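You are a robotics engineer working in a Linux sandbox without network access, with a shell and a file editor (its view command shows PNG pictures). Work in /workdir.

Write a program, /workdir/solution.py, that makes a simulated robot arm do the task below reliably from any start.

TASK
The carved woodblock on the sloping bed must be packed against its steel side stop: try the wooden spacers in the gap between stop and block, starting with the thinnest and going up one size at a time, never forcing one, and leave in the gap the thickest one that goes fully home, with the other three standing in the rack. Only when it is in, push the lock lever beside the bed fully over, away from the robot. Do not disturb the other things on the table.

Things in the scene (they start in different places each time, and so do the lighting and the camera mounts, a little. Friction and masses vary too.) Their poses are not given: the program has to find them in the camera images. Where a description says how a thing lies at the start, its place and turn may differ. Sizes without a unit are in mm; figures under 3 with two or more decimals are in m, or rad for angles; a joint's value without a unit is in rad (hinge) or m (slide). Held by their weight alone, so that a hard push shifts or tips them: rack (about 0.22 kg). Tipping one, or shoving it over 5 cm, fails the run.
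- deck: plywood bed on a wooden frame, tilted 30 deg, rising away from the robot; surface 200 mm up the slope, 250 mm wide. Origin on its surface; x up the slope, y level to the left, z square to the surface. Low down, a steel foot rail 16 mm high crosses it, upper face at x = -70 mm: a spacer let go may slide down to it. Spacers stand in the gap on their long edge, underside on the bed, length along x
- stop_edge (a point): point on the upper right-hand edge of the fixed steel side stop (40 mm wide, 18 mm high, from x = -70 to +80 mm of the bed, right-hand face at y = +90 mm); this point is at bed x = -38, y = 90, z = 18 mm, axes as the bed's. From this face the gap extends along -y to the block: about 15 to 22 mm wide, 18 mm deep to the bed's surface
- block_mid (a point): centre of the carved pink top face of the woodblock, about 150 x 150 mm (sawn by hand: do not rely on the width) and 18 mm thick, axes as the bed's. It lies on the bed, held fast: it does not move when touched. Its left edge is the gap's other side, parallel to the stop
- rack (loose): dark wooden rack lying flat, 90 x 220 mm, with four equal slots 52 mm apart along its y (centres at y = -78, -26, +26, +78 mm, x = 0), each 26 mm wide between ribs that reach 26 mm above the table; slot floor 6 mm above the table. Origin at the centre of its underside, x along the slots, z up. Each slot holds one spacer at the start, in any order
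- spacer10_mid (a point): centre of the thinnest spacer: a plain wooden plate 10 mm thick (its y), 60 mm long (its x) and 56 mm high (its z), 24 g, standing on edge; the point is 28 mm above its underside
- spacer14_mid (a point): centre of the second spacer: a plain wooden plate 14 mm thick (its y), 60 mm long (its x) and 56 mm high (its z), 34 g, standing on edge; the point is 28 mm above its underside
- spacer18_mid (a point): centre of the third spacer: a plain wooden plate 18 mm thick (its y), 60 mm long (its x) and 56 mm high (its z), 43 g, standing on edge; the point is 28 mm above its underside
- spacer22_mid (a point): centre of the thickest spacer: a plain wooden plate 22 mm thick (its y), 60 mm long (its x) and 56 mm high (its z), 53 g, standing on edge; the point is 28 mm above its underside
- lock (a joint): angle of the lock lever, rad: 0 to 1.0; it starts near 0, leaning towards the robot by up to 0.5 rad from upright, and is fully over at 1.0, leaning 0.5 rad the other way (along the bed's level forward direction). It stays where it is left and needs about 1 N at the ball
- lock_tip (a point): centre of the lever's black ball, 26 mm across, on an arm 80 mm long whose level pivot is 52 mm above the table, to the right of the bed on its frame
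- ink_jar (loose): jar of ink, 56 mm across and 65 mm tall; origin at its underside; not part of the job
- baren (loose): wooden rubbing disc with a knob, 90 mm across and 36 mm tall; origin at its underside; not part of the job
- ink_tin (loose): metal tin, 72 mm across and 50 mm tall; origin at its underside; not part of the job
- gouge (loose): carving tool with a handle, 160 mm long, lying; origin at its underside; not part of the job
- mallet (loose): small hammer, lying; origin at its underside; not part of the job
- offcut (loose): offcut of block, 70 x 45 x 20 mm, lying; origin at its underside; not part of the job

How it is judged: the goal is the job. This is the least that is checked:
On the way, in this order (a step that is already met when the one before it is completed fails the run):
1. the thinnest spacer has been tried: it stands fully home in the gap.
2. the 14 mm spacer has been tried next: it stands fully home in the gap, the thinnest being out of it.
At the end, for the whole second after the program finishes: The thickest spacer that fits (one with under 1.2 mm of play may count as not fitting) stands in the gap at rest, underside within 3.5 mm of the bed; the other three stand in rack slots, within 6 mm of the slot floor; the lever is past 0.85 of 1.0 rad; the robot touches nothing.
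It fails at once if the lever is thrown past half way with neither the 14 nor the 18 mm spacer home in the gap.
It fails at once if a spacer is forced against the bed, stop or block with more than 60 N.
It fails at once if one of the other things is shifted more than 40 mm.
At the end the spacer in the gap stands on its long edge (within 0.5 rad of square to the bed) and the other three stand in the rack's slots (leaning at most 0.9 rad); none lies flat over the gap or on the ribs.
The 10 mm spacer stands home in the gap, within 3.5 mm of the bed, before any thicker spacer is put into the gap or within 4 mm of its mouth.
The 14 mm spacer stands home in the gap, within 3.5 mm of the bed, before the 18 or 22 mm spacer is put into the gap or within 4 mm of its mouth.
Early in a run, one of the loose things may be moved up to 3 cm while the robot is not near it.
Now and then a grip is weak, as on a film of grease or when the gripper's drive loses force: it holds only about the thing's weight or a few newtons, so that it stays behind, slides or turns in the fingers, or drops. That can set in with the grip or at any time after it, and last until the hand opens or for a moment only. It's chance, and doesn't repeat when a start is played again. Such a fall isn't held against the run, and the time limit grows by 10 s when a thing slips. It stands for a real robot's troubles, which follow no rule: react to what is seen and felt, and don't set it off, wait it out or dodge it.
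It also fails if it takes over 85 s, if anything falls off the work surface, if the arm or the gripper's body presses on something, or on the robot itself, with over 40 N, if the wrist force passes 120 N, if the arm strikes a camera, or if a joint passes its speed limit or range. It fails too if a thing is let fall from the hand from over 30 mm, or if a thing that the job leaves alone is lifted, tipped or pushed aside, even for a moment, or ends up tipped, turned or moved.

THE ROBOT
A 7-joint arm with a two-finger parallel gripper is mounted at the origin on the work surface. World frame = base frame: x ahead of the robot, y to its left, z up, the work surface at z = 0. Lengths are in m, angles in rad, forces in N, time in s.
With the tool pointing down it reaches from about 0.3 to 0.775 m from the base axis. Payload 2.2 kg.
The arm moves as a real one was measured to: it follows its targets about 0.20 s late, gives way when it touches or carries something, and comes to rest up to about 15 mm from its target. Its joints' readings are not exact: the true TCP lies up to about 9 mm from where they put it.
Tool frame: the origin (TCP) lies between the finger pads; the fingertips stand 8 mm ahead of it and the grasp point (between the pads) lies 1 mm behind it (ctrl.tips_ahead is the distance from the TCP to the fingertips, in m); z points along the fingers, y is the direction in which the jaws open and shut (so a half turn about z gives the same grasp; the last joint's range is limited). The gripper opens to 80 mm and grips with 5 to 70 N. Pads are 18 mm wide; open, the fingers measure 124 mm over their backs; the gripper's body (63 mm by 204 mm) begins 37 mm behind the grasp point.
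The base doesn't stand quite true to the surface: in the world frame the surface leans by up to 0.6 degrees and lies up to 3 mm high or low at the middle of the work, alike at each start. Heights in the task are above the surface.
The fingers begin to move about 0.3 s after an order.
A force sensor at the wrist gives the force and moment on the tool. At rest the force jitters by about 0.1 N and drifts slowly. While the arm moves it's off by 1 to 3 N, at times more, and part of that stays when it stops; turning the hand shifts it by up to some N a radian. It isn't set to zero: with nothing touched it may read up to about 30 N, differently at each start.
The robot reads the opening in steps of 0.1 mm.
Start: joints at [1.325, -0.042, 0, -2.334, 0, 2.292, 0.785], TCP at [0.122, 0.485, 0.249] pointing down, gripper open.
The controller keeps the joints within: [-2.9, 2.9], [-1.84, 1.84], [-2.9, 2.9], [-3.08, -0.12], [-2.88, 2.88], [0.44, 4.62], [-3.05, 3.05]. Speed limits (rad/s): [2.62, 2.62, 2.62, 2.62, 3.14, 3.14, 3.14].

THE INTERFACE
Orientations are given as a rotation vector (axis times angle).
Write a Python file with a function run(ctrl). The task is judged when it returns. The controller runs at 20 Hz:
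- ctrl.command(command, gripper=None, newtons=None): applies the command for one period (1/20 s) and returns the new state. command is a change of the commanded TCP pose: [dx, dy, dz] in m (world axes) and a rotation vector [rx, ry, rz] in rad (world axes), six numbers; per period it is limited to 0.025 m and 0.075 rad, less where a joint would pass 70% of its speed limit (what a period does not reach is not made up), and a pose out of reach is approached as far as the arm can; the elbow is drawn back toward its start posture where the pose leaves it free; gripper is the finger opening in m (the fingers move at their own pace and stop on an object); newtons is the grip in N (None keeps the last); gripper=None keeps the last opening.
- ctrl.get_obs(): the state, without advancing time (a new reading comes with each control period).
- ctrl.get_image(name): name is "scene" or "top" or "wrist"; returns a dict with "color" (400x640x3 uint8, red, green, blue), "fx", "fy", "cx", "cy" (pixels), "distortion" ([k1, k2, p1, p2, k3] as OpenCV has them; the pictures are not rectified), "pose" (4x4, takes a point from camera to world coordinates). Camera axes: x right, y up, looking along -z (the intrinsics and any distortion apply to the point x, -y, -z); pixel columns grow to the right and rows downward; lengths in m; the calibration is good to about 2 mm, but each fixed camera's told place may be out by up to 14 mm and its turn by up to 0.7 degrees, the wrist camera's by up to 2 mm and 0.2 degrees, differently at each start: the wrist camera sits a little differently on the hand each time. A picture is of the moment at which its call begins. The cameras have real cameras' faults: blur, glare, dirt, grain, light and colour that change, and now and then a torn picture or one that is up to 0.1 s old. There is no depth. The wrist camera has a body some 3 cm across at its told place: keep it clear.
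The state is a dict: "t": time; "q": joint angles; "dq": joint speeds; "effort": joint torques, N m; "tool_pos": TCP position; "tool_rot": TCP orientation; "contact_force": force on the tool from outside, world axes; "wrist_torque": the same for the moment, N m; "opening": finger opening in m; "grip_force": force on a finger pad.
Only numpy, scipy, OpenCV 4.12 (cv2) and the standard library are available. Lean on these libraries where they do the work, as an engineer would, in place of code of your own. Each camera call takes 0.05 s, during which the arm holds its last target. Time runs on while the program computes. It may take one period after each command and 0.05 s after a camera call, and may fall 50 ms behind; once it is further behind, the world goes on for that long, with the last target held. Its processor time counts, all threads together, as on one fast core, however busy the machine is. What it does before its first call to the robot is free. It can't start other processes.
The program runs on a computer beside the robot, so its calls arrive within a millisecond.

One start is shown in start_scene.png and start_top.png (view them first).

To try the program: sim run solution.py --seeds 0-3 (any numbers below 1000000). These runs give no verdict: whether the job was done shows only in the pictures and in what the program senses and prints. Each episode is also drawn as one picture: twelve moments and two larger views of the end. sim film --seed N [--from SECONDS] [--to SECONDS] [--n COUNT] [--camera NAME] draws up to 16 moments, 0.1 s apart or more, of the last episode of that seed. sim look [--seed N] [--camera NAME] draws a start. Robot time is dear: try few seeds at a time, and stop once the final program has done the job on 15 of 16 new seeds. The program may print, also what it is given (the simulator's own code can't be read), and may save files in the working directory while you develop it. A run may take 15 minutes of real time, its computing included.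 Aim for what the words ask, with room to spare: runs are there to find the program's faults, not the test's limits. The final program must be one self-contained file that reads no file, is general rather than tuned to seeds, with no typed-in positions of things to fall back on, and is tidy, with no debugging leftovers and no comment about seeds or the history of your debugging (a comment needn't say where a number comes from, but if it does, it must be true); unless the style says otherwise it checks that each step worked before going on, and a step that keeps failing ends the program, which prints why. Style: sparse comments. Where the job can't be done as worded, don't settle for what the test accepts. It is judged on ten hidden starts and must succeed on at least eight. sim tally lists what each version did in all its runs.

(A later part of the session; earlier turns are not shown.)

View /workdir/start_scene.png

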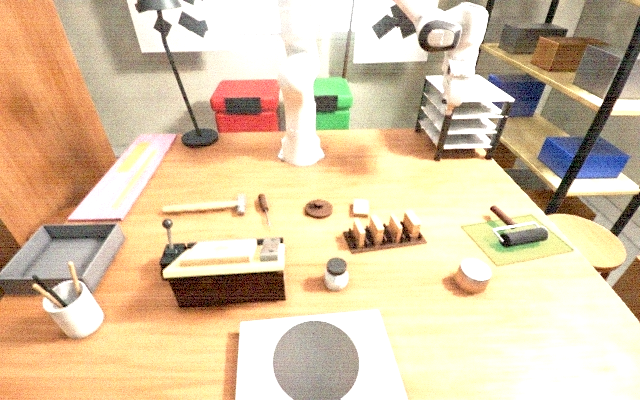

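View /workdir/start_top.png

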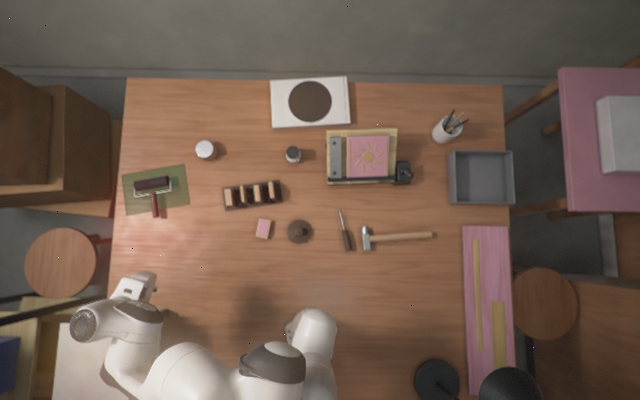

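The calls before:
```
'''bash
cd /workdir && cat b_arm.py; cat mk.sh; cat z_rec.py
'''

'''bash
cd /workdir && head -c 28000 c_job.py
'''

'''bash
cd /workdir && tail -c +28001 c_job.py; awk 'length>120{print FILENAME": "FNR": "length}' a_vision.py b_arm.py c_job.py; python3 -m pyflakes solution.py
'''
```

```text


# ---------------------------------------------------------------- the arm

class Dropped(Exception):
    """The spacer is no longer between the fingers."""


class Loosened(Exception):
    """The grip has lost its force while the spacer can still be set back down."""


PERIOD, GRIP_FORCE = 0.05, 40
LINKS = ((0, 0.333, 0), (0, 0, -1), (0, 0.316, 1), (0.0825, 0, 1), (-0.0825, 0.384, -1), (0, 0, 1), (0.088, 0, 1))
FLANGE = 0.107
JOINT_STIFFNESS, FLANGE_STIFFNESS = np.diag([40, 30, 50, 25, 35, 25, 10]), np.diag([400] * 3 + [15] * 3)
JOINT_DAMPING, FLANGE_DAMPING = np.diag([4, 6, 5, 5, 3, 2, 1]), np.diag([37] * 3 + [2] * 3)
JOINT_FRICTION = np.array([0.75, 1.14, 0.7, 0.97, 1.1, 0.65, 0.41])
WRIST_MASS = 6.8
UNSTICK = np.array([0.1, 0.5, 0.1, 0.5, 0.5, 0.5, 0.5])
JOINT_SPEED = np.array([2.62] * 4 + [3.14] * 3)
JOINT_STEP = 0.62 * PERIOD * JOINT_SPEED
TRIM_ERROR = np.repeat([0.005, 0.015], 3)


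def arm_jacobians(joints, tool_position):
    """Jacobians of the tool, the flange and the wrist."""
    frames = [np.eye(4)]
    for (a, d, twist), angle in zip(LINKS, joints):
        frames.append(frames[-1] @ pose(x=a, rx=twist * np.pi / 2) @ pose(z=d, rz=angle))
    frames = np.array(frames[1:])
    axes, origins = frames[:, :3, 2], frames[:, :3, 3]
    return [np.hstack([np.cross(axes, point - origins), axes]).T
            for point in (tool_position, origins[-1] + FLANGE * axes[-1], origins[-1])]


def displaced(matrix, change):
    """The pose shifted, and turned about its own origin, in world axes."""
    result = pose(0, 0, 0, *change[3:]) @ matrix
    result[:3, 3] = matrix[:3, 3] + change[:3]
    return result


def progress(time, duration):
    """Share of a move done by this time: a smooth run-up, a steady stretch and a smooth stop."""
    ramp = min(0.6, duration / 2)

    def run_up(t):
        within = np.clip(t, 0, ramp)
        return (within - np.sin(np.pi * within / ramp) * ramp / np.pi) / 2 + max(t - ramp, 0)

    return (run_up(time) - run_up(time - duration + ramp)) / (duration - ramp)


class Arm:
    """Tracks a reference pose, making up for the arm's lag and joint friction."""

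    def __init__(self, ctrl):
        self.ctrl = ctrl
        self.read(ctrl.get_obs())
        self.sent = self.tool
        self.halt(self.tool)
        self.trim, self.drift, self.lean = np.zeros(6), np.zeros(6), np.zeros(7)
        self.forces = [self.state["contact_force"]] * 3
        self.zero = self.forces[0]
        self.jaws = self.carrying = self.gripped_at = None

    def read(self, state):
        self.state, self.opening, self.time = state, state["opening"], state["t"]
        self.tool = pose(*state["tool_pos"], *state["tool_rot"])
        self.jacobians = arm_jacobians(state["q"], state["tool_pos"])

    def halt(self, matrix):
        self.path = [matrix] * 5

    @property
    def goal(self):
        return self.path[-1]

    @property
    def force(self):
        return self.forces[-1] - self.zero

    def tare(self):
        self.zero = np.mean(self.forces, axis=0)

    def step(self, reference=None, learn=True):
        """One control period; the reference is where the tool should be three periods from now."""
        self.path = self.path[1:] + [self.goal if reference is None else reference]
        past, _, soon, later, last = (difference(m, self.path[1]) for m in self.path)
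        error = difference(self.path[1], self.tool)
        speed, acceleration = (last - later) / PERIOD, (last - 2 * later + soon) / PERIOD ** 2
        jacobian, flange, wrist = self.jacobians
        inverse, velocity = np.linalg.pinv(jacobian), jacobian @ self.state["dq"]
        drift = (soon - past) / (2 * PERIOD) - velocity
        feedback = 0.55 * error + 0.055 * drift + 0.003 * (drift - self.drift) / PERIOD
        self.drift = drift
        if learn:
            self.trim += 1.3 * PERIOD * np.clip(error, -TRIM_ERROR, TRIM_ERROR) / (1 + (norm(speed[:3]) / 0.06) ** 2)
        # Lean on each joint the way it is about to slide, which includes the elbow's own motion.
        coming, elbow = inverse @ (error + 0.14 * drift), self.state["dq"] - inverse @ velocity
        self.lean = np.clip(self.lean + (inverse @ speed + 2.3 * coming + 1.2 * elbow) * PERIOD / 0.0008, -1, 1)
        torque = (JOINT_FRICTION * np.clip(self.lean + UNSTICK * np.tanh(coming / 0.005), -1, 1)
                  + (JOINT_DAMPING + flange.T @ FLANGE_DAMPING @ flange) @ inverse @ speed
                  + WRIST_MASS * wrist[:3].T @ wrist[:3] @ inverse @ acceleration)
        give = jacobian @ np.linalg.solve(JOINT_STIFFNESS + flange.T @ FLANGE_STIFFNESS @ flange, torque)
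        change = difference(displaced(self.path[1], (later + last) / 2 + feedback + give + self.trim), self.sent)
        # Stay inside the controller's limits, since it drops what it cannot do.
        change /= max(1, norm(change[:3]) / 0.0245, norm(change[3:]) / 0.073, *abs(inverse @ change) / JOINT_STEP)
        self.sent = displaced(self.sent, change)
        self.read(self.ctrl.command(change, self.jaws, GRIP_FORCE))
        self.forces = self.forces[1:] + [self.state["contact_force"]]
        if self.carrying:
            self.check_grip()

    def check_grip(self):
        if self.opening < self.carrying - 0.003:
            self.carrying = self.gripped_at = None
            raise Dropped
        if self.gripped_at is not None:
            if norm((self.goal - self.gripped_at)[:3, 3]) > 0.05:
                self.gripped_at = None
            elif self.state["grip_force"] < 0.7 * GRIP_FORCE:
                raise Loosened

    def move(self, *goals, pace=1.0, overlap=0.4, then_jaws=None):
        """Smooth motion through the goals with rounded corners, no faster than the joints can follow."""
        start = previous = self.goal
        legs, end, duration = [], 0.0, 0.0
        for goal in goals:
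            change = difference(goal, previous)
            size = max(norm(change[:3]), 0.3 * norm(change[3:]))
            before, duration = duration, max(0.15, 2.4 * size ** 0.5 if size < 0.2 else size / 0.42 + 0.6)
            begin = end - overlap * min(before, duration)
            legs.append((begin, duration, change))
            previous, end = goal, begin + duration

        def reference(time):
            matrix = start
            for leg_begin, leg_duration, leg_change in legs:
                matrix = displaced(matrix, leg_change * progress(time - leg_begin, leg_duration))
            return matrix

        joints, samples = self.state["q"], [reference(time) for time in np.arange(0, end + 0.1, 0.1)]
        for here, there in zip(samples, samples[1:]):
            turn = np.linalg.pinv(arm_jacobians(joints, here[:3, 3])[0]) @ difference(there, here)
            pace, joints = min(pace, *(0.1 * 0.42 * JOINT_SPEED / (abs(turn) + 1e-9))), joints + turn
        time, keeping_up = 0.0, 1.0
        while time < end:
            lag = norm((self.path[2] - self.tool)[:3, 3])
            keeping_up += np.clip(np.interp(lag, [0.014, 0.035], [1.0, 0.4]) - keeping_up, -0.08, 0.04)
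            time += PERIOD * max(pace, 0.25) * keeping_up
            self.step(reference(time))
        if then_jaws is not None:
            self.jaws = then_jaws
        for _ in range(2):
            self.step(goals[-1])

    def settle(self, tolerance=0.003, axis=None, patience=0.6):
        """Wait until the tool is still and near its goal, on the whole or along one axis."""
        calm = 0
        for _ in range(round(patience / PERIOD)):
            before = self.tool
            self.step()
            error = difference(self.goal, self.tool)[:3]
            near = norm(error if axis is None else error @ axis) < tolerance
            calm = calm + 1 if norm(difference(self.tool, before) * np.repeat([1, 0.15], 3)) < 0.0003 else 0
            if near and calm >= 2:
                return

    def open(self, width):
        self.jaws, self.carrying, self.gripped_at = width, None, None
        for _ in range(30):
            self.step()
            if self.opening > width - 0.007:
                return
        raise Failure("the fingers do not open")

    def close(self):
        """Shut the fingers until they stop; returns the opening."""
        self.jaws, widest = 0.0, 0.0
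        for _ in range(30):
            before, widest = self.opening, max(widest, self.opening)
            self.step()
            if self.opening < widest - 0.003 and abs(before - self.opening) < 0.0003:
                break
        return self.opening

    def feel(self, along, distance, speed, direction, limit, yielding=()):
        """Follow along(travel) at speed(travel) until the force against the direction passes the limit,
        giving way on the yielding axes. Returns whether it did; the arm then rests where it touched."""
        shift, pressed, travel, rate, waited = np.zeros(3), 0, 0.0, 0.0, 0
        while waited < 5:
            rate += np.clip(speed(travel) - rate, -0.01, 0.01)
            travel = min(distance, travel + rate * PERIOD)
            waited += travel == distance
            self.step(pose(*shift) @ along(travel))
            for axis in yielding:
                side = self.force @ axis
                shift += axis * np.clip(0.00012 * (side - np.clip(side, -1.5, 1.5)), -0.0005, 0.0005)
            against = -self.force @ direction
            pressed = pressed + 1 if against > limit else 0
            if pressed >= 2 or against > 2 * limit:
                self.halt(self.tool)
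                return True
        return False

    def look(self, camera="wrist"):
        self.read(self.ctrl.get_obs())
        view = View(self.ctrl.get_image(camera))
        return view, finger_boxes(self.tool, self.opening)
cat a_vision.py b_arm.py c_job.py > solution.py; cat solution.py z_rec.py > dev.py


# ---- development recorder (not part of the solution)
import pickle as _pk, traceback as _tb
_run=run
class _Rec:
    def __init__(s,c):s.c=c;s.tips_ahead=c.tips_ahead;s.log=[];s.ims=[];s.fits=[];s.job=None
    def get_obs(s):return s.c.get_obs()
    def command(s,*a,**k):
        o=s.c.command(*a,**k);A=s.job.arm;s.log.append((o,A.path[2],A.sent,A.jaws,A.zero));return o
    def get_image(s,n):
        o=s.c.get_obs();i=s.c.get_image(n);s.ims.append((n,i,o,{k:(dict(v) if isinstance(v,dict) else v) for k,v in vars(s.job).items() if k!='arm'}));return i
def run(ctrl):
    r=_Rec(ctrl);f0=View.fit;i0=Job.__init__
    def fit(self,model,spread,boxes=(),**k):
        x,q=f0(self,model,spread,boxes,**k);r.fits.append((len(r.ims)-1,model(x),list(boxes),x,q));return x,q
    def init(self,c):r.job=self;i0(self,c)
    View.fit=fit;Job.__init__=init
    try:_run(r)
    except Exception:print(r.job.arm.time,_tb.format_exc()[-900:])
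    finally:
        name='%05d'%(int(abs(r.ims[0][1]['pose'][0][3])*1e7)%100000);print('rec',name)
        _pk.dump((r.log,r.ims,r.fits),open(f'd/r{name}.pkl','wb'))
_d=Job.descend
def _descend(s,size,*a):
    h=_d(s,size,*a);np.set_printoptions(suppress=True,precision=1)
    s.say(f"    {size*1e3:.0f} {'gap' if s.at_bed() else 'rack'} at {s.held_in(a[0](0))*1e3} F {s.arm.force@a[0](0)[:3,:3]} held {(difference(s.planned_grip@s.held,np.eye(4))*1e3)[[0,1,2,4]]} g {s.arm.state['grip_force']:.0f}");return h
Job.descend=_descend
```

```text


# ---------------------------------------------------------------- the job

DOWN = pose(rx=np.pi)
GRIP_HEIGHT, TOUCH_FORCE = 0.040, 3.5
SEAT_X = RAIL_FACE + LENGTH / 2 + 0.003
LEAST_PLAY = 0.0012
HOME = 0.005  # allows for the error in the measured height; once let go, a spacer settles
TOPPLED = 0.27
TIME_LIMIT, FINISHING_TIME = 85.0, 14.0


def name(size):
    return f"the {size * 1000:.0f} mm spacer"


class Job:
    def __init__(self, ctrl):
        self.arm = Arm(ctrl)
        self.bed = self.rack = self.grain = None
        self.gap, self.bed_known = 0.0185, False
        self.slot, self.stored = {}, {}
        self.held = None  # the spacer's pose in the tool frame, as the wrist camera sees it
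        self.planned_grip = self.grip = None  # the tool in a spacer's frame, before and after calibration
        self.jaw_offsets = []

    def say(self, text):
        print(f"{self.arm.time:5.1f} s  {text}")

    # Places, as poses of a spacer

    def in_gap(self, height):
        """The spacer enters with its upper end slightly ahead, which lines it up, and lands flat."""
        dip = 0.03 * np.clip(height / 0.014, 0, 1)
        return self.bed @ pose(SEAT_X, STOP_FACE - self.gap / 2, height, ry=dip)

    def in_slot(self, size, height):
        return self.rack @ pose(0, self.slot[size], SLOT_FLOOR + height)

    def over_rack(self, y):
        """The place to view the whole rack from, a little towards the slot at y."""
        return self.rack @ pose(0.005, 0.3 * y - 0.016, 0.1)

    def hand(self, spacer):
        return spacer @ inv(self.held)

    def held_in(self, frame):
        return (inv(frame) @ self.arm.tool @ self.held)[:3, 3]

    # Looking

    def survey(self):
        for _ in range(4):
            view, _ = self.arm.look("top")
            self.bed, rough = rough_bed(view), rough_rack(view)
            if self.bed is not None and rough is not None:
                break
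        else:
            raise Failure("the top camera does not show the block and the rack")
        self.arm.jaws = 0.03
        # The stripes repeat, so the rough place may be out by one slot.
        for shift in (0, 0.045, -0.045, 0):
            guess = rough @ pose(y=shift)
            self.arm.move(guess @ pose(0, -0.018, 0.165, ry=0.1) @ DOWN)
            self.arm.settle(patience=0.4)
            view, boxes = self.arm.look()
            self.rack, self.stored, quality = identify_spacers(view, guess, boxes)
            if quality > 0.28:
                self.slot = {size: nearest_slot(m) for size, m in self.stored.items()}
                return
        raise Failure("the spacers cannot be told apart")

    def plan_grip(self):
        """Pitch the hand against the slope, so that the arm neither folds up at the bed nor stretches at the rack."""
        def strain(pitch):
            wrist = pose(z=GRIP_HEIGHT, ry=pitch) @ pose(z=0.21)
            far = max(norm((self.in_slot(size, 0) @ wrist)[:2, 3]) for size in SIZES)
            near = norm((self.in_gap(0.05) @ wrist)[:2, 3])
            return max(0, far - 0.73) ** 2 + 0.5 * max(0, 0.42 - near) ** 2 + (0.05 * (pitch - 0.35)) ** 2

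        self.planned_grip = self.grip = pose(z=GRIP_HEIGHT, ry=min(np.arange(0.1, 0.37, 0.01), key=strain)) @ DOWN

    def see_held(self, size, hidden=()):
        """Take a picture and update the held spacer's pose; returns the picture and what blocks it."""
        for _ in range(3):
            view, boxes = self.arm.look()
            x, y, z, _, pitch, _ = difference(self.planned_grip @ self.held, np.eye(4))
            expected = self.arm.tool @ inv(self.planned_grip) @ pose(x, y, z, ry=pitch)
            found, quality = locate_held(view, expected, size, [*boxes, *hidden])
            if quality < 0.45:
                slipped, slipped_quality = locate_held(view, expected, size, [*boxes, *hidden], slipped=True)
                if slipped_quality > quality + 0.05:
                    found, quality = slipped, slipped_quality
            if quality > 0.28:
                self.held, self.grain = inv(self.arm.tool) @ found, view.grain(found, size)
                self.jaw_offsets.append((self.planned_grip @ self.held)[1, 3])
                self.grip = pose(y=-np.median(self.jaw_offsets)) @ self.planned_grip
                return view, boxes + [spacer_box(found, size + 0.003)]
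            self.arm.settle()
        raise Failure("the spacer cannot be made out in the fingers")

    def has_slid(self, size):
        view, _ = self.arm.look()
        return view.grain(self.arm.tool @ self.held, size) @ self.grain < 0.5

    def see_bed(self, size):
        for _ in range(4):
            self.arm.settle(patience=0.35)
            view, boxes = self.see_held(size)
            bed, gap, quality = locate_bed(view, self.bed, self.gap, boxes, wide=not self.bed_known)
            if quality > 0.3 and 0.012 < gap < 0.026:
                self.bed, self.gap, self.bed_known = bed, gap, True
                return
        raise Failure("the gap cannot be made out")

    def see_rack(self, holding=None):
        """Update the rack and the spacers stored in it; returns the picture and what blocks it."""
        arm = self.arm
        for aside in (0, 0.03, -0.03, 0, 0):
            arm.settle(patience=0.3)
            view, boxes = self.see_held(holding) if holding else arm.look()
            rack, contents, seen, quality = track_rack(view, self.rack, list(self.stored.items()), boxes)
            if quality > 0.3 and len(seen) >= len(contents) - 1:
                shift = norm((rack - self.rack)[:3, 3])
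                self.rack, self.stored, aside = rack, dict(contents), 0
                if shift < 0.01:
                    return view, boxes
                self.say(f"the rack has been moved {shift * 1000:.0f} mm")
            viewpoint = self.over_rack(0) @ pose(y=aside, z=0.02)
            arm.move(self.hand(viewpoint) if holding else viewpoint @ self.planned_grip, pace=0.7)
        raise Failure("the rack cannot be made out")

    def find_in_rack(self, size, y):
        """Look from above this y of the rack; returns the pose of a spacer left in its slot, or None."""
        self.stored.pop(size, None)
        self.arm.move(self.raised(self.over_rack(y) @ self.planned_grip), self.over_rack(y) @ self.planned_grip, overlap=0.6)
        for _ in range(2):
            view, boxes = self.see_rack()
            found, quality = locate_slotted(view, self.in_slot(size, 0), size, SLOT_WIDTH, SLOT_DEPTH,
                                            boxes + rack_boxes(self.rack, self.stored.items()))
            if quality > 0.33:
                self.stored[size] = inv(self.rack) @ found
                return found
        return None

    def find_in_gap(self, size):
        """Back off and look; returns the pose of a spacer left in the gap, or None."""
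        self.arm.move(self.in_gap(0.055) @ self.grip)
        for _ in range(2):
            self.arm.settle(patience=0.3)
            view, boxes = self.arm.look()
            found, quality = locate_slotted(view, self.in_gap(0), size, self.gap, GAP_DEPTH,
                                            boxes + gap_boxes(self.bed, self.gap))
            if quality > 0.36:
                return found
        return None

    # Handling spacers

    def raised(self, level):
        """The present goal, lifted to the height of another pose if that is higher."""
        return pose(z=max(0, level[2, 3] - self.arm.goal[2, 3])) @ self.arm.goal

    def clasp(self, size, spacer):
        arm = self.arm
        width = arm.close()
        if abs(width - size) > 0.0018:
            arm.open(max(width, size) + 0.014)
            self.say(f"gripped {width * 1000:.1f} mm, not {name(size)}")
            for other in self.stored:
                if abs(width - other) < 0.001 and not self.at_bed():
                    self.slot[size], self.slot[other] = self.slot[other], self.slot[size]
                    self.stored[other] = inv(self.rack) @ spacer
            raise Dropped
        arm.carrying, arm.gripped_at = size, arm.goal
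        x, _, z, _, pitch, _ = difference(self.grip @ inv(arm.tool) @ spacer, np.eye(4))
        self.held = inv(self.grip) @ pose(x, 0, z, ry=pitch)

    def pick(self, size, spacer, frame):
        """Grip a spacer squarely in the frame that it stands on; the closing fingers right one that leans."""
        arm = self.arm
        local = inv(frame) @ spacer
        x, y, _ = apply(local, (0, 0, GRIP_HEIGHT))
        floor = SLOT_FLOOR if size in self.stored else 0
        upright = frame @ pose(x, y, floor)
        arm.jaws = size + 0.018 + 0.03 * abs(local[1, 2])
        if arm.opening < size:
            arm.open(arm.jaws)
        above = upright @ pose(z=0.042) @ self.grip
        lift = [self.raised(above)] if arm.goal[2, 3] < above[2, 3] - 0.005 else []
        arm.move(*lift, above, upright @ self.grip, pace=0.85, overlap=0.3, then_jaws=0.0)
        self.stored.pop(size, None)
        self.clasp(size, upright)

    def in_the_way(self, size):
        """Toppled spacers that lean into the room the fingers need at this one's slot."""
        return [other for other, m in self.stored.items() if abs(lean_of(m)) > TOPPLED
                and 0 <= (self.slot[size] - self.slot[other]) * np.sign(lean_of(m)) < 0.06]

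    def stand_up(self, size):
        """Grip a toppled spacer by its ends and turn it upright in its slot."""
        arm, spacer = self.arm, self.rack @ self.stored[size]
        self.say(f"{name(size)} has toppled: standing it up")
        by_ends = pose(z=0.045, rx=0.6 * lean_of(self.stored[size])) @ pose(rz=np.pi / 2) @ DOWN
        above = pose(z=0.05) @ spacer @ by_ends
        arm.jaws = 0.08
        arm.move(self.raised(above), above)
        arm.settle(0.002)
        arm.move(spacer @ by_ends, pace=0.7)
        if abs(arm.close() - LENGTH) < 0.003:
            arm.move(self.in_slot(size, 0.005) @ by_ends)
            arm.settle(0.002, patience=0.3)
            arm.tare()
            arm.feel(lambda travel: self.in_slot(size, 0.005 - travel) @ by_ends, 0.009, lambda travel: 0.018,
                     -self.rack[:3, 2], TOUCH_FORCE)
        arm.open(0.08)
        arm.move(pose(z=0.06) @ arm.goal)
        if self.find_in_rack(size, self.slot[size]) is None:
            raise Failure(f"{name(size)} is no longer in its slot")

    def push_upright(self, other, size):
        """Tip a toppled neighbour back on its edge with the side of the held spacer."""
        self.say(f"{name(other)} has toppled: pushing it upright")
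        side = np.sign(lean_of(self.stored[other]))
        foot, top = apply(self.stored[other], [(0, side * other / 2, z) for z in (0, HEIGHT)])
        face = max(side * (foot[1] - self.slot[other]), other - SLOT_WIDTH / 2) + 0.003
        start = self.rack @ pose(top[0], self.slot[size], top[2] - 0.008)
        end = self.rack @ pose(top[0], self.slot[other] + side * (face + size / 2), top[2] - 0.008)
        self.arm.move(self.hand(start @ pose(z=0.04)), self.hand(start), pace=0.8)
        self.arm.move(self.hand(end), pace=0.35)
        self.arm.move(self.hand(start), pace=0.8)
        self.stored[other] = pose(top[0], self.slot[other] + side * (face - other / 2), SLOT_FLOOR)

    def pick_from_rack(self, size):
        for _ in range(4):
            toppled = self.in_the_way(size)
            if not toppled:
                return self.pick(size, self.rack @ self.stored[size], self.rack)
            self.stand_up(toppled[0])
        raise Failure("the toppled spacers cannot be stood up")

    def regrip(self, size):
        """Set the spacer back where it stood and grip it afresh."""
        arm = self.arm
        rest, arm.gripped_at = arm.gripped_at, None
        arm.move(rest, pace=0.7)
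        arm.open(size + 0.012)
        self.clasp(size, rest @ self.held)

    def descend(self, size, place, walls, bottom, speed, aside=0.0):
        """Lower the spacer along place(height) until it touches or is at the bottom; returns its height."""
        seat = place(0)
        _, across, up = seat[:3, :3].T
        top = (inv(seat) @ self.arm.goal @ self.held)[2, 3]
        self.arm.feel(lambda travel: pose(*aside * across) @ self.hand(place(top - travel)), top - bottom,
                      lambda travel: np.interp(top - travel, [0.005, 0.014], [0.018, speed]),
                      -up, TOUCH_FORCE, [across])
        if self.has_slid(size) and self.has_slid(size):
            self.say("the spacer has moved in the fingers")
            self.see_held(size, walls)
        return self.held_in(seat)[2]

    def wiggle(self, seat):
        """Slide the spacer lightly to and fro across a mouth; returns whether it sank in."""
        arm, start = self.arm, self.arm.tool
        _, across, up = seat[:3, :3].T
        side = -np.sign(self.held_in(seat)[1]) * across
        press = 0.0
        for phase in np.linspace(0, 2 * np.pi, 32):
            press = np.clip(press + 0.0002 * (TOUCH_FORCE - arm.force @ up), -0.004, 0.005)
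            arm.step(pose(*(0.003 * np.sin(phase) * side - press * up)) @ start, learn=False)
            sunk = (start - arm.tool)[:3, 3] @ up > 0.0018
            if sunk:
                break
        arm.halt(arm.tool)
        return sunk

    def lower(self, size, place, depth, play, walls):
        """Offer the spacer to a channel with a light touch; returns whether it reached the floor."""
        arm, seat = self.arm, place(0)
        tight = play < 0.005
        start = self.hand(place(min(depth + 0.014, (inv(seat) @ arm.goal @ self.held)[2, 3])))
        if norm(difference(start, arm.goal) * np.repeat([1, 0.05], 3)) > 0.001:
            arm.move(start, pace=0.9)
        arm.settle(max(0.0005, abs(play) / 4), seat[:3, 1], patience=0.5 if tight else 0.1)
        arm.tare()
        # In a tight channel a short stretch comes first, so that sliding in the fingers is noticed early.
        height = self.descend(size, place, walls, *((depth - 0.006, 0.026) if tight else (-0.004, 0.055)))
        if height > depth - 0.003 and (play < 0.0003 or not self.wiggle(seat)):
            return False
        for _ in range(2):
            if height > HOME:
                height = self.descend(size, place, walls, -0.004, 0.03, self.held_in(seat)[1])
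        return height <= HOME

    def badly_held(self):
        x, _, z = inv(self.held)[:3, 3]
        return abs(x) > 0.02 or not 0.033 < z < 0.054 or abs(difference(self.planned_grip @ self.held, np.eye(4))[4]) > 0.3

    def at_bed(self):
        position = self.arm.tool[:3, 3]
        return norm(position - self.in_gap(0.04)[:3, 3]) < min(
            norm(position - self.in_slot(size, 0.04)[:3, 3]) for size in SIZES)

    def clear(self):
        """A hand pose straight above the present one, with the spacer clear of the bed or the rack."""
        frame, height = (self.bed, 0.07) if self.at_bed() else (self.rack, 0.09)
        return pose(*frame[:3, 2] * max(0, height - self.held_in(frame)[2])) @ self.arm.goal

    def offer(self, size):
        """Carry the held spacer to the gap and try it; returns whether it is home."""
        arm = self.arm
        if not self.bed_known:
            arm.move(self.clear(), self.hand(self.bed @ pose(0.03, 0.07, 0.10)), overlap=0.6)
            self.see_bed(size)
            arm.move(self.hand(self.in_gap(GAP_DEPTH + 0.014)))
        else:
            arm.move(self.clear(), self.hand(self.in_gap(0.07)), self.hand(self.in_gap(GAP_DEPTH + 0.014)), overlap=0.6)
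        for attempt in range(4):
            self.see_bed(size)
            if self.badly_held():
                self.say("the spacer has slid in the fingers: taking it back to grip it afresh")
                self.shelve(size)
                raise Dropped
            play = self.gap - size
            if self.lower(size, self.in_gap, GAP_DEPTH, play, gap_boxes(self.bed, self.gap)):
                return True
            if play < 0.0004 * (attempt + 1) and size > SIZES[1]:
                return False
            arm.move(self.hand(self.in_gap(GAP_DEPTH + 0.014)))
        raise Failure(f"{name(size)} does not go into a gap of {self.gap * 1000:.1f} mm")

    def shelve(self, size):
        """Stand the held spacer in its slot and let go."""
        arm = self.arm
        for _ in range(3):
            arm.move(self.clear(), self.hand(self.over_rack(self.slot[size])), overlap=0.6)
            self.see_rack(holding=size)
            for other in self.in_the_way(size):
                self.push_upright(other, size)
            if self.held_in(self.rack)[2] > 0.08:
                arm.move(*(self.hand(self.in_slot(size, height)) for height in (0.078, SLOT_DEPTH + 0.01)), pace=0.9)
            down = self.lower(size, lambda height: self.in_slot(size, height), SLOT_DEPTH, SLOT_WIDTH - size,
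                              rack_boxes(self.rack, self.stored.items()))
            # With the spacer deep in the hand, the fingers meet the ribs before it meets the floor.
            if down or self.held_in(self.rack)[2] < RIB_TOP - 0.007:
                self.stored[size] = standing(inv(self.rack) @ arm.tool @ self.held)
                arm.open(size + 0.014)
                return
        raise Failure(f"{name(size)} does not go back into its slot")

    def retrieve(self, size, bound_for_rack):
        """Find a spacer that is not in the fingers after all, and grip it again if need be."""
        self.arm.jaws = size + 0.018
        for look_in_gap in (self.at_bed(), not self.at_bed()):
            spacer = self.find_in_gap(size) if look_in_gap else self.find_in_rack(size, self.slot[size])
            if spacer is not None:
                if look_in_gap:
                    self.pick(size, spacer, self.bed)
                elif not bound_for_rack:
                    self.pick_from_rack(size)
                return
        raise Failure(f"{name(size)} has fallen outside the gap and its slot")

    def with_spacer(self, size, take, action):
        """Grip a spacer with take() and run action(size), starting over whenever the grip fails."""
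        for _ in range(5):
            try:
                take()
                return action(size) if self.arm.carrying else None
            except Loosened:
                self.say("the grip has gone weak: gripping afresh")
                take = partial(self.regrip, size)
            except Dropped:
                self.say("the spacer is not in the fingers: looking for it")
                take = partial(self.retrieve, size, action == self.shelve)
        raise Failure(f"{name(size)} keeps slipping")

    def try_spacer(self, size):
        """Take a spacer from the rack to the gap; one that goes home is left standing there."""
        home = self.with_spacer(size, partial(self.pick_from_rack, size), self.offer)
        self.say(f"{name(size)} {'is home in' if home else 'does not go into'} "
                 f"the gap of {self.gap * 1000:.1f} mm")
        if home:
            self.arm.open(size + 0.012)
        return home

    def put_back(self, size):
        def take():
            if not self.arm.carrying:
                self.clasp(size, self.in_gap(0) @ pose(x=-0.003))

        self.with_spacer(size, take, self.shelve)

    def time_for(self, seconds):
        return self.arm.time + seconds + FINISHING_TIME < TIME_LIMIT

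    def go_back_to(self, size, too_thick, round_time):
        self.put_back(too_thick)
        if self.find_in_rack(too_thick, self.slot[size]) is None:
            raise Failure(f"{name(too_thick)} is not standing in its slot")
        for other in SIZES:
            if abs(lean_of(self.stored[other])) > TOPPLED and self.time_for(10 + round_time / 2):
                self.stand_up(other)
        if not self.try_spacer(size):
            raise Failure(f"{name(size)} no longer goes home")

    def fit_spacers(self):
        """Returns the size left in the gap."""
        self.try_spacer(SIZES[0])
        round_time = np.inf
        for best, size in zip(SIZES, SIZES[1:]):
            if self.gap - best < LEAST_PLAY:
                self.say(f"{name(best)} fills the gap, so no thicker one can go in")
                return best
            if size > SIZES[1] and self.gap - size < LEAST_PLAY / 2 and not self.time_for(2 * round_time):
                self.say(f"no time to try {name(size)}, which the camera shows to be too thick")
                return best
            began = self.arm.time
            self.put_back(best)
            home = self.try_spacer(size)
            round_time = min(round_time, self.arm.time - began)
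            if not home or (size == SIZES[-1] and self.gap - size < LEAST_PLAY):
                self.go_back_to(best, size, round_time)
                return best
        return SIZES[-1]

    def throw_lever(self):
        arm = self.arm
        level = pose(*self.bed[:2, 3], self.rack[2, 3], rz=heading(self.bed))
        forward = level[:3, 0]
        ball = level @ pose(-0.085, -0.15, PIVOT_HEIGHT + LEVER_ARM * np.cos(LEVER_LEAN))
        arm.jaws = 0.0
        arm.move(pose(z=0.03) @ arm.goal, ball @ pose(z=0.075) @ DOWN, overlap=0.9)
        ball[:3, 3] = self.see_ball(ball, 0.035, 0.035)
        start = ball @ pose(x=-0.036, z=0.001)
        for _ in range(3):
            arm.move(start @ pose(z=0.045) @ DOWN, start @ DOWN)
            arm.settle(patience=0.2)
            arm.tare()
            stopped = arm.feel(lambda travel: start @ pose(x=travel) @ DOWN, 0.105,
                               lambda travel: 0.08 if travel < 0.06 else 0.025, forward, 5.0)
            reached = (arm.tool - ball)[:3, 3] @ forward + 0.02
            # Seen from over the bed, the black ball shows against the table, not its black mount.
            arm.move(pose(*-0.012 * forward) @ arm.goal, ball @ pose(0.03, 0, 0.07) @ DOWN,
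                     ball @ pose(0.04, 0.06, 0.085) @ DOWN, overlap=0.6)
            seen = self.see_ball(ball @ pose(x=reached), 0.03, 0.006)
            travelled = (seen - ball[:3, 3]) @ forward
            if stopped and travelled > max(0.055, reached - 0.009):
                return
        raise Failure("the lever does not go fully over")

    def see_ball(self, near, reach_x, reach_y):
        for _ in range(4):
            self.arm.settle(patience=0.3)
            view, boxes = self.arm.look()
            centre, quality = locate_ball(view, near, reach_x, reach_y, boxes)
            if quality > 0.35:
                return centre
        raise Failure("the lever's ball cannot be made out")

    def work(self):
        self.survey()
        self.plan_grip()
        size = self.fit_spacers()
        spacer = self.find_in_gap(size)
        if spacer is None or (inv(self.bed) @ spacer)[2, 3] > HOME:
            raise Failure("the spacer is not seen standing home in the gap")
        self.throw_lever()
        self.say(f"done: {name(size)} is in and the lever is over")


def run(ctrl):
    job = Job(ctrl)
    try:
        job.work()
    except Failure as failure:
        job.say(f"stopped: {failure}")
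```

```text
c_job.py: 137: 125
c_job.py: 299: 123
```

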